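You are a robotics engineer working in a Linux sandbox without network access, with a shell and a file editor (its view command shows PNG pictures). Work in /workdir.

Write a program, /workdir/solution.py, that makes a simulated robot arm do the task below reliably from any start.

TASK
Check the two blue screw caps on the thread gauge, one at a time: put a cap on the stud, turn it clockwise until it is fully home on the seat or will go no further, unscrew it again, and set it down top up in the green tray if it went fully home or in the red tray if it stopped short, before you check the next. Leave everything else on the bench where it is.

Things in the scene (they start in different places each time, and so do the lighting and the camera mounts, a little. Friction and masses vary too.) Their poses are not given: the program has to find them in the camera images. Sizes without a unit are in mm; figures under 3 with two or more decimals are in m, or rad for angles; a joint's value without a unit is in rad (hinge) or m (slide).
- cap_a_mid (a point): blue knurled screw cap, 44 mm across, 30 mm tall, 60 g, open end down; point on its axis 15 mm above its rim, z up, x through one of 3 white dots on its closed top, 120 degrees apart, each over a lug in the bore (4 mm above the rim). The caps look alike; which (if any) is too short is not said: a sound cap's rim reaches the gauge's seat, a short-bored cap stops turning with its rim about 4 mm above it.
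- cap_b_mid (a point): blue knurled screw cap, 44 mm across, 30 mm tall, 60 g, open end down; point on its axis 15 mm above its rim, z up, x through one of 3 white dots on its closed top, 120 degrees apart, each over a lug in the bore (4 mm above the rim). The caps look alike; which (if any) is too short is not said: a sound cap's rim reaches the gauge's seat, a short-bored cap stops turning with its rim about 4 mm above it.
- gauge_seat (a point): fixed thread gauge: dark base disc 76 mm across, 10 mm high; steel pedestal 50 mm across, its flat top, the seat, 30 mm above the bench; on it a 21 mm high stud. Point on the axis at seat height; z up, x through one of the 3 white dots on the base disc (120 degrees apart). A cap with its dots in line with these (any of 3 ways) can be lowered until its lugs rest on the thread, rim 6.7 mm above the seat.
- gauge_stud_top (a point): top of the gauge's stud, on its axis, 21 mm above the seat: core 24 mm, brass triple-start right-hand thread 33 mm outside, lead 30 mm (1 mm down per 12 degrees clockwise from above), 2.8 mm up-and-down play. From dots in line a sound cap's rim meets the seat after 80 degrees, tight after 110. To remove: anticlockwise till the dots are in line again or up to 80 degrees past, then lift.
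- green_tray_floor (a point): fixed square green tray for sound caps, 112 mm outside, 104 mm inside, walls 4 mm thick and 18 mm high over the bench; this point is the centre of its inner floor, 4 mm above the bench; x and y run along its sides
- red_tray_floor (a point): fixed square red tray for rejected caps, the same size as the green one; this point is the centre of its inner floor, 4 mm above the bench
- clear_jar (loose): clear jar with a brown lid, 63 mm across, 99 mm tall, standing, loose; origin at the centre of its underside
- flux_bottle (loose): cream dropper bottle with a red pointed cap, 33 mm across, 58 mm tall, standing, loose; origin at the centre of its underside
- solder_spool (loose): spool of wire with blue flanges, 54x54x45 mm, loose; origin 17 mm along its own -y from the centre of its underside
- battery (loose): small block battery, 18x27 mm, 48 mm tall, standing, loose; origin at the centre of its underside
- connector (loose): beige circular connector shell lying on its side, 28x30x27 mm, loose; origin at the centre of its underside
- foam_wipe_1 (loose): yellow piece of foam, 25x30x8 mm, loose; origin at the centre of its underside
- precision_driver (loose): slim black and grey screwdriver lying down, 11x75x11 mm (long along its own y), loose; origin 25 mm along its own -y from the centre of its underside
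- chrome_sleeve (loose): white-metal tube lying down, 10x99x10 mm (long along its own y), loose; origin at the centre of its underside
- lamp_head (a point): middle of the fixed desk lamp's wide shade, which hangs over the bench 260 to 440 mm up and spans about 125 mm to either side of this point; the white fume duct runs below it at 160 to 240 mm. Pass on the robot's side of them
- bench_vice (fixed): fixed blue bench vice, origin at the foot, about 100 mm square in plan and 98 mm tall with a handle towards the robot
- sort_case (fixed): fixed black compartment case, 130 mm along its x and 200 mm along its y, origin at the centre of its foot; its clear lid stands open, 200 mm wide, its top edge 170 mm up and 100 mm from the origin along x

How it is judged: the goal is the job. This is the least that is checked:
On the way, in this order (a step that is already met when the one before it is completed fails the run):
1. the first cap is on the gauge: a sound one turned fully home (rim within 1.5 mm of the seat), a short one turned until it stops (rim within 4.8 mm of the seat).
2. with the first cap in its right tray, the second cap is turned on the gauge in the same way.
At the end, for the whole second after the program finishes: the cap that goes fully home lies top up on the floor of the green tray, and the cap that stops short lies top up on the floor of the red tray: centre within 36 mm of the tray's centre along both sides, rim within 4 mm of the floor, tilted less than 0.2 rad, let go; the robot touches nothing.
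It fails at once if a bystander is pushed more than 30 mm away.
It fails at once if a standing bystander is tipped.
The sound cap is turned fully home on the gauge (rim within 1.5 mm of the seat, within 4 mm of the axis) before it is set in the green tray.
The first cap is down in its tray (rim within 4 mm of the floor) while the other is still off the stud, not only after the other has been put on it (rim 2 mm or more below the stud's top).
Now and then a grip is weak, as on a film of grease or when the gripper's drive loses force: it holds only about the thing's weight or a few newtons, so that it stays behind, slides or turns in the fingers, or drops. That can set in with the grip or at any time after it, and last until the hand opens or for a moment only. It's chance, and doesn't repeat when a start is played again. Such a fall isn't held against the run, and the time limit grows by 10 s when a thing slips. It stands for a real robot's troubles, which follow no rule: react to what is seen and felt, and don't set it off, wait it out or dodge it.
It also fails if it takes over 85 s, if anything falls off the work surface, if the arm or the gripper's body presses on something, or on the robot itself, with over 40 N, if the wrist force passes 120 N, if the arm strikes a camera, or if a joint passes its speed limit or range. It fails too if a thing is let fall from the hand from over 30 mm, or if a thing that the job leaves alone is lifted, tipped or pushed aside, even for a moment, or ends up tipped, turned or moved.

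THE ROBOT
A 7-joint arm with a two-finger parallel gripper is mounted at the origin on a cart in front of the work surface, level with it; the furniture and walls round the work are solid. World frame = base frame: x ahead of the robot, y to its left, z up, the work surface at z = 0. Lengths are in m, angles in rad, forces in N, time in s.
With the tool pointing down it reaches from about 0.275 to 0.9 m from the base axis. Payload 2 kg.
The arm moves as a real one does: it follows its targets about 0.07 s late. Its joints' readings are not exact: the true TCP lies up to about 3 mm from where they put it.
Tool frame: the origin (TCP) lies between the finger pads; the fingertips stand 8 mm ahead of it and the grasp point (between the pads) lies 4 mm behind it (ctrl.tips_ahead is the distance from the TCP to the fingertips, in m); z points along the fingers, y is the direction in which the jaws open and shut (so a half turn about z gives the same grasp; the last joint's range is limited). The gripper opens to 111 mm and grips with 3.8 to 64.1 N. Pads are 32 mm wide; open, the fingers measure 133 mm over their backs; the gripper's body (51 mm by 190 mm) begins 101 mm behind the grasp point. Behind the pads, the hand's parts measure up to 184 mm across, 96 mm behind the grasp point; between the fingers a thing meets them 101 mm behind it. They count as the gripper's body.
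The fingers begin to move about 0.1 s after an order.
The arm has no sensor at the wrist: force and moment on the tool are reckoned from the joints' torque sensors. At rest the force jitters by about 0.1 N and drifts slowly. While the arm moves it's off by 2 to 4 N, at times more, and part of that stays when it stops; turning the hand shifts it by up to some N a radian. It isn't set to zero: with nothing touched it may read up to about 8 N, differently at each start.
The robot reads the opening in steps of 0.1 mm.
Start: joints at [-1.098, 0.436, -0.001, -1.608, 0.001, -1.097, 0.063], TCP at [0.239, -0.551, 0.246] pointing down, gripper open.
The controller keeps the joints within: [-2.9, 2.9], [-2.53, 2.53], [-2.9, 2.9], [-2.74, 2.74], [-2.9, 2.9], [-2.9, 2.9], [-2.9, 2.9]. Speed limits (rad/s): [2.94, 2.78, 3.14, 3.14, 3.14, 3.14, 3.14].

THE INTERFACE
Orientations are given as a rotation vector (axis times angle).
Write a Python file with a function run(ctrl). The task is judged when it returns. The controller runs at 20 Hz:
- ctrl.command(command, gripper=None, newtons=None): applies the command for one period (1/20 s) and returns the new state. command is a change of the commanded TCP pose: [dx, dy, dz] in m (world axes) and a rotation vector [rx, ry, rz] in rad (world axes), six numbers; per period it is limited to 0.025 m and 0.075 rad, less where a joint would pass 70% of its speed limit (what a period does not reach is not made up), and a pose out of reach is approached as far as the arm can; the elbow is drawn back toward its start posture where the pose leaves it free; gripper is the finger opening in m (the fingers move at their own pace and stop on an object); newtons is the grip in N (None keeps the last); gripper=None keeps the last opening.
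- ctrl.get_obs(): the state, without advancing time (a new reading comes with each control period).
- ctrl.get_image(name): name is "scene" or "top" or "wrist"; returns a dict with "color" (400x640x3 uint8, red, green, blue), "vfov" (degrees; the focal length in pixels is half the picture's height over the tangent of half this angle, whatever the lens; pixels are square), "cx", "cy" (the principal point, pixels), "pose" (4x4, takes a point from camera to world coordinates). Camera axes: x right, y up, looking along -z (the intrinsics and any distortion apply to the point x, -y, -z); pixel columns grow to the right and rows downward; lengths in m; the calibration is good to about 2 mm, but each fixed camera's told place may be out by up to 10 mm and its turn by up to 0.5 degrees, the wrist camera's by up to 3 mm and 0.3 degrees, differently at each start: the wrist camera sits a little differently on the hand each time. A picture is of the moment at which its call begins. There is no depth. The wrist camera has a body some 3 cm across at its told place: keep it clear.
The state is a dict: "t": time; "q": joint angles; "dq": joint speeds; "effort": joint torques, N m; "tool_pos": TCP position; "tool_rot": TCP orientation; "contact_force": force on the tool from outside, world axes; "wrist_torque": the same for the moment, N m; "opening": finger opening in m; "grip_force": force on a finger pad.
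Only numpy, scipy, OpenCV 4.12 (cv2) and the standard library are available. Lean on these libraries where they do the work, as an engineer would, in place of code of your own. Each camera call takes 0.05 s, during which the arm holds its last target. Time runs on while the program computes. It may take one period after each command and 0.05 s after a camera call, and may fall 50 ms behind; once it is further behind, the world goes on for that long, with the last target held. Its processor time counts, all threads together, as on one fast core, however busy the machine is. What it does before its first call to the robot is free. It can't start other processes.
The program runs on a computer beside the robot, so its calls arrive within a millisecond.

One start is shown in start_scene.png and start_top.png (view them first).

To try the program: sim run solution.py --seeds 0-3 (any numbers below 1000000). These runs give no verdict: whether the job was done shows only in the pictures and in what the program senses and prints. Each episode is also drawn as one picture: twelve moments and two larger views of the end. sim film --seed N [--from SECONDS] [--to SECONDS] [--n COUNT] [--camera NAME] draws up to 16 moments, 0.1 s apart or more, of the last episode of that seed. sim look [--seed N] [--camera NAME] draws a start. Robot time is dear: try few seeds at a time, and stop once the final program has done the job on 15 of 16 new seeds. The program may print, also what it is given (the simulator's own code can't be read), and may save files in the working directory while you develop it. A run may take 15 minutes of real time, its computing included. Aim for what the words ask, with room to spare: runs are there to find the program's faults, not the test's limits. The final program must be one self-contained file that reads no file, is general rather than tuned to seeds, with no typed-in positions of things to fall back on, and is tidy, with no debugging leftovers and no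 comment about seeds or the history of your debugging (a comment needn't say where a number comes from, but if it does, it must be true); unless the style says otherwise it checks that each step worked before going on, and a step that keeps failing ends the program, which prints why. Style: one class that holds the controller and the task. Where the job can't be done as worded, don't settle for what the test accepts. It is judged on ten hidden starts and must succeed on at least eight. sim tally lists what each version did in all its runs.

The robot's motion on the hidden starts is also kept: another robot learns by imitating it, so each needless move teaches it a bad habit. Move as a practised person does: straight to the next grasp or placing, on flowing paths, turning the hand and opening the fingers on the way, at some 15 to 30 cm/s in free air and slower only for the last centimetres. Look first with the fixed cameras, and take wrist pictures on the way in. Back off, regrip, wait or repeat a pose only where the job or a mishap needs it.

View /workdir/start_scene.png

View /workdir/start_top.png

```bash
cd /workdir; ls -la; sim --help; sim run --help; sim look --help; sim film --help; nproc; python3 -c "import cv2,scipy;print(cv2.__version__,scipy.__version__)"
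```

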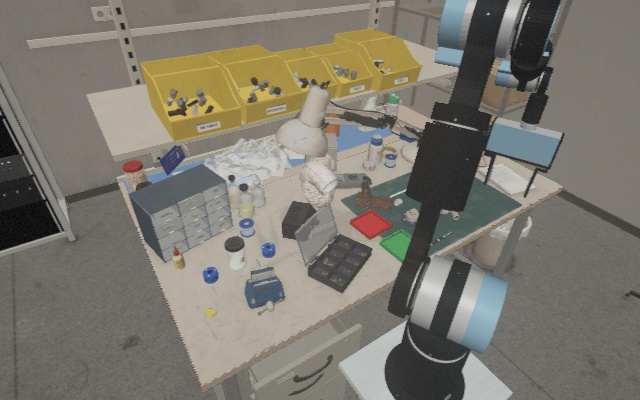

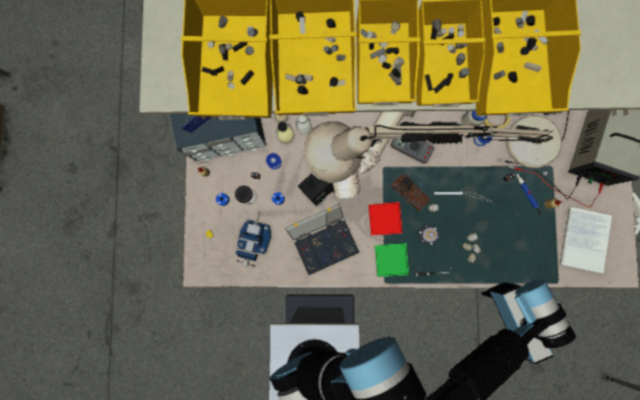

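```text
total 764
drwxr-xr-x  3 agent agent   4096 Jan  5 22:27 .
drwxr-xr-x 23 root  root    4096 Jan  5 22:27 ..
drwxr-xr-x  2 agent agent   4096 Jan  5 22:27 pics
-rw-r--r--  1 agent agent 409665 Jan  1  1970 start_scene.png
-rw-r--r--  1 agent agent 355790 Jan  1  1970 start_top.png
usage: sim [-h] {run,look,film,tally} ...

positional arguments:
  {run,look,film,tally}

options:
  -h, --help            show this help message and exit
usage: sim run [-h] [--seeds SEEDS] [--film] program

positional arguments:
  program

options:
  -h, --help     show this help message and exit
  --seeds SEEDS
  --film
usage: sim look [-h] [--seed SEED] [--camera CAMERA]

options:
  -h, --help       show this help message and exit
  --seed SEED
  --camera CAMERA
usage: sim film [-h] [--seed SEED] [--from START] [--to STOP] [--n N]
                [--camera CAMERA]

options:
  -h, --help       show this help message and exit
  --seed SEED
  --from START
  --to STOP
  --n N
  --camera CAMERA
4
4.12.0 1.16.1
```

```bash
cd /workdir; mkdir -p d; cat > grab.py <<'E'
import numpy as np, cv2, pickle, time, os
def run(ctrl):
    o=ctrl.get_obs(); print(o, ctrl.tips_ahead, [a for a in dir(ctrl) if a[0]!='_'])
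    D={n:ctrl.get_image(n) for n in ("scene","top","wrist")}
    for n,d in D.items(): print(n,{k:v for k,v in d.items() if k!='color'})
    D['obs']=o
    i=0
    while True:
        try: f=open(f'/workdir/d/s{i}.pkl','xb');break
        except FileExistsError: i+=1
    pickle.dump(D,f); f.close(); print('file',i)
E
time sim run grab.py --seeds 0-5; ls d pics
```

```text
seed 0: ran (1.45 s)
  peaks (forces smoothed over 0.04 s; joint_speed as a share of its limit): {'wrist_N': 0.02, 'joint_speed': 0.0}
  printed:
    {'t': 0.0, 'q': array([-1.09760302e+00,  4.36298960e-01, -1.12741031e-03, -1.60822923e+00,
            7.23399004e-04, -1.09712896e+00,  6.30051911e-02]), 'dq': array([-0.00099739, -0.00032455, -0.00033299, -0.00068191,  0.00036163,
            0.00238561,  0.00022345]), 'effort': array([ -2.04313587, -47.78967051,  -3.97981661,  17.98042968,
            -1.62517839,   0.5964524 ,   0.13258024]), 'tool_pos': array([ 0.2386016 , -0.55050216,  0.24645252]), 'tool_rot': array([-2.62598832e+00,  1.72414522e+00, -4.24912422e-05]), 'contact_force': array([ 2.18695564,  2.96394476, -4.88554604]), 'wrist_torque': array([ 0.4787468 , -0.14369882,  0.12574188]), 'grip_force': 0.0, 'opening': 0.11114199999999999} 0.008 ['MotionError', 'command', 'get_image', 'get_obs', 'tips_ahead']
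    scene {'vfov': 55.298576743356534, 'cx': 323.1277058129948, 'cy': 196.43692676361147, 'pose': array([[-0.59381165,  0.48221168, -0.64409597, -0.25045144],
           [-0.80425503, -0.3793031 ,  0.45749645,  0.48314887],
           [-0.02369746,  0.78968415,  0.61305577,  0.93409981],
           [ 0.        ,  0.        ,  0.        ,  1.        ]])}
    top {'vfov': 50.69060680830848, 'cx': 319.9641422602177, 'cy': 206.78969075560957, 'pose': array([[-1.61765316e-04,  9.97424761e-01, -7.17204228e-02,
             4.56785470e-01],
           [-9.99999192e-01, -7.09156464e-05,  1.26926418e-03,
            -2.41005167e-02],
           [ 1.26090942e-03,  7.17205702e-02,  9.97423967e-01,
             1.52437649e+00],
           [ 0.00000000e+00,  0.00000000e+00,  0.00000000e+00,
             1.00000000e+00]])}
    wrist {'vfov': 68.70267703216348, 'cx': 319.6060466317682, 'cy': 201.3867965270592, 'pose': array([[-9.17830028e-01,  3.86341683e-01,  9.12586617e-02,
             2.73737283e-01],
           [-3.96973600e-01, -8.93260063e-01, -2.10946487e-01,
            -6.13485112e-01],
           [ 2.02968120e-05, -2.29840300e-01,  9.73228358e-01,
             4.34905685e-01],
           [ 0.00000000e+00,  0.00000000e+00,  0.00000000e+00,
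             1.00000000e+00]])}
    file 0
seed 1: ran (1.45 s)
  peaks (forces smoothed over 0.04 s; joint_speed as a share of its limit): {'wrist_N': 0.02, 'joint_speed': 0.0}
  printed:
    {'t': 0.0, 'q': array([-1.09759964e+00,  4.36302056e-01, -1.13212139e-03, -1.60823259e+00,
            7.24353279e-04, -1.09712003e+00,  6.29985140e-02]), 'dq': array([-8.56505619e-04,  3.32396717e-05,  1.50508462e-03,  1.51544129e-04,
            4.82567233e-04,  1.65431912e-03,  4.99467559e-04]), 'effort': array([ 8.51467100e-01, -4.60180041e+01, -1.72531411e+00,  1.46317056e+01,
           -5.05529498e-01, -4.41624698e-01, -1.99359017e-02]), 'tool_pos': array([ 0.23860157, -0.55050291,  0.24644961]), 'tool_rot': array([-2.62599479e+00,  1.72413942e+00, -4.49840777e-05]), 'contact_force': array([ 0.09896967, -3.70927886, -1.28364625]), 'wrist_torque': array([ 0.01517799,  0.00141241, -0.0215162 ]), 'grip_force': 0.0, 'opening': 0.11114199999999999} 0.008 ['MotionError', 'command', 'get_image', 'get_obs', 'tips_ahead']
    scene {'vfov': 55.298576743356534, 'cx': 323.1277058129948, 'cy': 196.43692676361147, 'pose': array([[-0.55793664,  0.50204629, -0.66079969, -0.23254987],
           [-0.82985595, -0.34401186,  0.4393119 ,  0.5027021 ],
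           [-0.00676802,  0.79347676,  0.60856292,  0.93293811],
           [ 0.        ,  0.        ,  0.        ,  1.        ]])}
    top {'vfov': 50.69060680830848, 'cx': 319.9641422602177, 'cy': 206.78969075560957, 'pose': array([[-0.01915389,  0.99868695, -0.04751326,  0.45161459],
           [-0.99981207, -0.01898994,  0.00389951, -0.03328117],
           [ 0.00299212,  0.04757902,  0.998863  ,  1.51671675],
           [ 0.        ,  0.        ,  0.        ,  1.        ]])}
    wrist {'vfov': 68.70267703216348, 'cx': 319.6060466317682, 'cy': 201.3867965270592, 'pose': array([[-9.17830028e-01,  3.86341683e-01,  9.12586617e-02,
             2.73738762e-01],
           [-3.96973600e-01, -8.93260063e-01, -2.10946487e-01,
            -6.13484605e-01],
           [ 2.02968120e-05, -2.29840300e-01,  9.73228358e-01,
             4.34907649e-01],
           [ 0.00000000e+00,  0.00000000e+00,  0.00000000e+00,
             1.00000000e+00]])}
    file 3
seed 2: ran (1.45 s)
  peaks (forces smoothed over 0.04 s; joint_speed as a share of its limit): {'wrist_N': 0.02, 'joint_speed': 0.0}
  printed:
    {'t': 0.0, 'q': array([-1.09759509e+00,  4.36302172e-01, -1.12994872e-03, -1.60822954e+00,
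            7.20677973e-04, -1.09711732e+00,  6.30007653e-02]), 'dq': array([ 0.00056659,  0.00041763,  0.00104225, -0.00138427,  0.00036364,
            0.00116274,  0.00020166]), 'effort': array([ 2.10428294e-01, -4.74351312e+01, -2.33177080e+00,  1.66871292e+01,
           -1.13464966e+00, -1.05996089e-01,  4.57809539e-02]), 'tool_pos': array([ 0.23860549, -0.55050437,  0.24645073]), 'tool_rot': array([-2.62600396e+00,  1.72413427e+00, -5.08521640e-05]), 'contact_force': array([-0.17459356, -0.68693735, -4.42781021]), 'wrist_torque': array([ 0.12711787, -0.32688496,  0.04414794]), 'grip_force': 0.0, 'opening': 0.11114199999999999} 0.008 ['MotionError', 'command', 'get_image', 'get_obs', 'tips_ahead']
    scene {'vfov': 55.298576743356534, 'cx': 323.1277058129948, 'cy': 196.43692676361147, 'pose': array([[-0.5663664 ,  0.50500159, -0.6513083 , -0.25639818],
           [-0.82415091, -0.3490473 ,  0.44602831,  0.48607182],
           [-0.0020924 ,  0.78939178,  0.61388618,  0.9387261 ],
           [ 0.        ,  0.        ,  0.        ,  1.        ]])}
    top {'vfov': 50.69060680830848, 'cx': 319.9641422602177, 'cy': 206.78969075560957, 'pose': array([[-0.03002617,  0.99701836, -0.07108325,  0.44139309],
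           [-0.99953096, -0.03037816, -0.0038756 , -0.04271866],
           [-0.00602342,  0.07093354,  0.99746286,  1.55005472],
           [ 0.        ,  0.        ,  0.        ,  1.        ]])}
    wrist {'vfov': 68.70267703216348, 'cx': 319.6060466317682, 'cy': 201.3867965270592, 'pose': array([[-9.17830028e-01,  3.86341683e-01,  9.12586617e-02,
             2.73737617e-01],
           [-3.96973600e-01, -8.93260063e-01, -2.10946487e-01,
            -6.13481476e-01],
           [ 2.02968120e-05, -2.29840300e-01,  9.73228358e-01,
             4.34910603e-01],
           [ 0.00000000e+00,  0.00000000e+00,  0.00000000e+00,
             1.00000000e+00]])}
    file 2
seed 3: ran (1.45 s)
  peaks (forces smoothed over 0.04 s; joint_speed as a share of its limit): {'wrist_N': 0.02, 'joint_speed': 0.0}
  printed:
    {'t': 0.0, 'q': array([-1.09759837e+00,  4.36301564e-01, -1.13332276e-03, -1.60822993e+00,
            7.28899861e-04, -1.09712181e+00,  6.30018305e-02]), 'dq': array([ 6.37040922e-05,  6.07772217e-04,  2.74767493e-04, -1.15995250e-03,
           -1.03118973e-04,  3.36838500e-04,  7.60239047e-05]), 'effort': array([ -1.12794699, -43.93055406,  -2.96470434,  14.59734244,
            -0.91942344,  -0.09235396,   0.07671024]), 'tool_pos': array([ 0.23860319, -0.55050282,  0.24645077]), 'tool_rot': array([-2.62598830e+00,  1.72414494e+00, -4.96147385e-05]), 'contact_force': array([1.66765801, 0.58068517, 1.30304232]), 'wrist_torque': array([-0.01806884, -0.11884897,  0.0677975 ]), 'grip_force': 0.0, 'opening': 0.11114199999999999} 0.008 ['MotionError', 'command', 'get_image', 'get_obs', 'tips_ahead']
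    scene {'vfov': 55.298576743356534, 'cx': 323.1277058129948, 'cy': 196.43692676361147, 'pose': array([[-0.54550699,  0.51882131, -0.65821469, -0.24554367],
           [-0.83786719, -0.31883674,  0.44308205,  0.49865132],
           [ 0.02001739,  0.79320085,  0.60863102,  0.94327967],
           [ 0.        ,  0.        ,  0.        ,  1.        ]])}
    top {'vfov': 50.69060680830848, 'cx': 319.9641422602177, 'cy': 206.78969075560957, 'pose': array([[-1.23541632e-02,  9.98399435e-01, -5.51900648e-02,
             4.56177957e-01],
           [-9.99923194e-01, -1.23899877e-02, -3.06983737e-04,
            -4.28957658e-02],
           [-9.90296616e-04,  5.51820334e-02,  9.98475820e-01,
             1.54412779e+00],
           [ 0.00000000e+00,  0.00000000e+00,  0.00000000e+00,
             1.00000000e+00]])}
    wrist {'vfov': 68.70267703216348, 'cx': 319.6060466317682, 'cy': 201.3867965270592, 'pose': array([[-9.17830028e-01,  3.86341683e-01,  9.12586617e-02,
             2.73737369e-01],
           [-3.96973600e-01, -8.93260063e-01, -2.10946487e-01,
            -6.13484310e-01],
           [ 2.02968120e-05, -2.29840300e-01,  9.73228358e-01,
             4.34906774e-01],
           [ 0.00000000e+00,  0.00000000e+00,  0.00000000e+00,
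             1.00000000e+00]])}
    file 1
seed 4: ran (1.45 s)
  peaks (forces smoothed over 0.04 s; joint_speed as a share of its limit): {'wrist_N': 0.02, 'joint_speed': 0.0}
  printed:
    {'t': 0.0, 'q': array([-1.09759884e+00,  4.36302198e-01, -1.13090264e-03, -1.60822722e+00,
            7.25057952e-04, -1.09712204e+00,  6.29944998e-02]), 'dq': array([-3.12522297e-04, -3.53374873e-04,  2.25966111e-05, -4.54691106e-04,
            2.66380171e-04,  7.30044205e-04,  7.35259754e-05]), 'effort': array([  2.68248526, -45.38430512,   0.41201832,  16.26942582,
             0.47510531,   0.34738572,   0.18935821]), 'tool_pos': array([ 0.23860388, -0.55050437,  0.24645145]), 'tool_rot': array([-2.62600012e+00,  1.72413240e+00, -5.02668646e-05]), 'contact_force': array([-4.8165709 , -0.93718792, -1.14979812]), 'wrist_torque': array([-0.16881903,  0.66924823,  0.19973864]), 'grip_force': 0.0, 'opening': 0.11114199999999999} 0.008 ['MotionError', 'command', 'get_image', 'get_obs', 'tips_ahead']
    scene {'vfov': 55.298576743356534, 'cx': 323.1277058129948, 'cy': 196.43692676361147, 'pose': array([[-0.57083219,  0.5119547 , -0.64191354, -0.24000729],
           [-0.8210233 , -0.34786566,  0.45267011,  0.5089012 ],
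           [ 0.00844691,  0.78542464,  0.61889966,  0.95791959],
           [ 0.        ,  0.        ,  0.        ,  1.        ]])}
    top {'vfov': 50.69060680830848, 'cx': 319.9641422602177, 'cy': 206.78969075560957, 'pose': array([[-0.03501423,  0.99656233, -0.07508353,  0.45431922],
           [-0.99937689, -0.03458014,  0.00707399, -0.03466403],
           [ 0.00445328,  0.07528443,  0.99715216,  1.51149501],
           [ 0.        ,  0.        ,  0.        ,  1.        ]])}
    wrist {'vfov': 68.70267703216348, 'cx': 319.6060466317682, 'cy': 201.3867965270592, 'pose': array([[-9.17830028e-01,  3.86341683e-01,  9.12586617e-02,
             2.73739777e-01],
           [-3.96973600e-01, -8.93260063e-01, -2.10946487e-01,
            -6.13485291e-01],
           [ 2.02968120e-05, -2.29840300e-01,  9.73228358e-01,
             4.34907694e-01],
           [ 0.00000000e+00,  0.00000000e+00,  0.00000000e+00,
             1.00000000e+00]])}
    file 5
seed 5: ran (1.45 s)
  peaks (forces smoothed over 0.04 s; joint_speed as a share of its limit): {'wrist_N': 0.02, 'joint_speed': 0.0}
  printed:
    {'t': 0.0, 'q': array([-1.09759811e+00,  4.36298616e-01, -1.13178103e-03, -1.60823508e+00,
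            7.25699678e-04, -1.09712628e+00,  6.29934766e-02]), 'dq': array([-0.00050651, -0.00077955,  0.00075786, -0.00069692,  0.00032154,
           -0.00029206, -0.00048505]), 'effort': array([  1.08034716, -44.67837627,  -1.21768328,  13.53544411,
            -0.19444937,  -1.42514009,  -0.37752044]), 'tool_pos': array([ 0.23860146, -0.55049933,  0.24645066]), 'tool_rot': array([-2.62599701e+00,  1.72412912e+00, -3.87938208e-05]), 'contact_force': array([ 0.16267566, -3.29860101, -0.83139835]), 'wrist_torque': array([-1.15824578,  0.04129505, -0.38008463]), 'grip_force': 0.0, 'opening': 0.11114199999999999} 0.008 ['MotionError', 'command', 'get_image', 'get_obs', 'tips_ahead']
    scene {'vfov': 55.298576743356534, 'cx': 323.1277058129948, 'cy': 196.43692676361147, 'pose': array([[-0.56227745,  0.48234573, -0.6717043 , -0.24353172],
           [-0.82692158, -0.33452892,  0.45198573,  0.51370939],
           [-0.00669113,  0.80958816,  0.58696016,  0.93492236],
           [ 0.        ,  0.        ,  0.        ,  1.        ]])}
    top {'vfov': 50.69060680830848, 'cx': 319.9641422602177, 'cy': 206.78969075560957, 'pose': array([[-0.02297804,  0.99634104, -0.0823198 ,  0.42896408],
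           [-0.99973341, -0.02271373,  0.00414592, -0.03582314],
           [ 0.00226096,  0.08239312,  0.99659734,  1.54406958],
           [ 0.        ,  0.        ,  0.        ,  1.        ]])}
    wrist {'vfov': 68.70267703216348, 'cx': 319.6060466317682, 'cy': 201.3867965270592, 'pose': array([[-9.17830028e-01,  3.86341683e-01,  9.12586617e-02,
             2.73736589e-01],
           [-3.96973600e-01, -8.93260063e-01, -2.10946487e-01,
            -6.13481798e-01],
           [ 2.02968120e-05, -2.29840300e-01,  9.73228358e-01,
             4.34909268e-01],
           [ 0.00000000e+00,  0.00000000e+00,  0.00000000e+00,
             1.00000000e+00]])}
    file 4
6 run
d:
s0.pkl
s1.pkl
s2.pkl
s3.pkl
s4.pkl
s5.pkl

pics:

real	0m10.615s
user	0m0.022s
sys	0m0.019s
```

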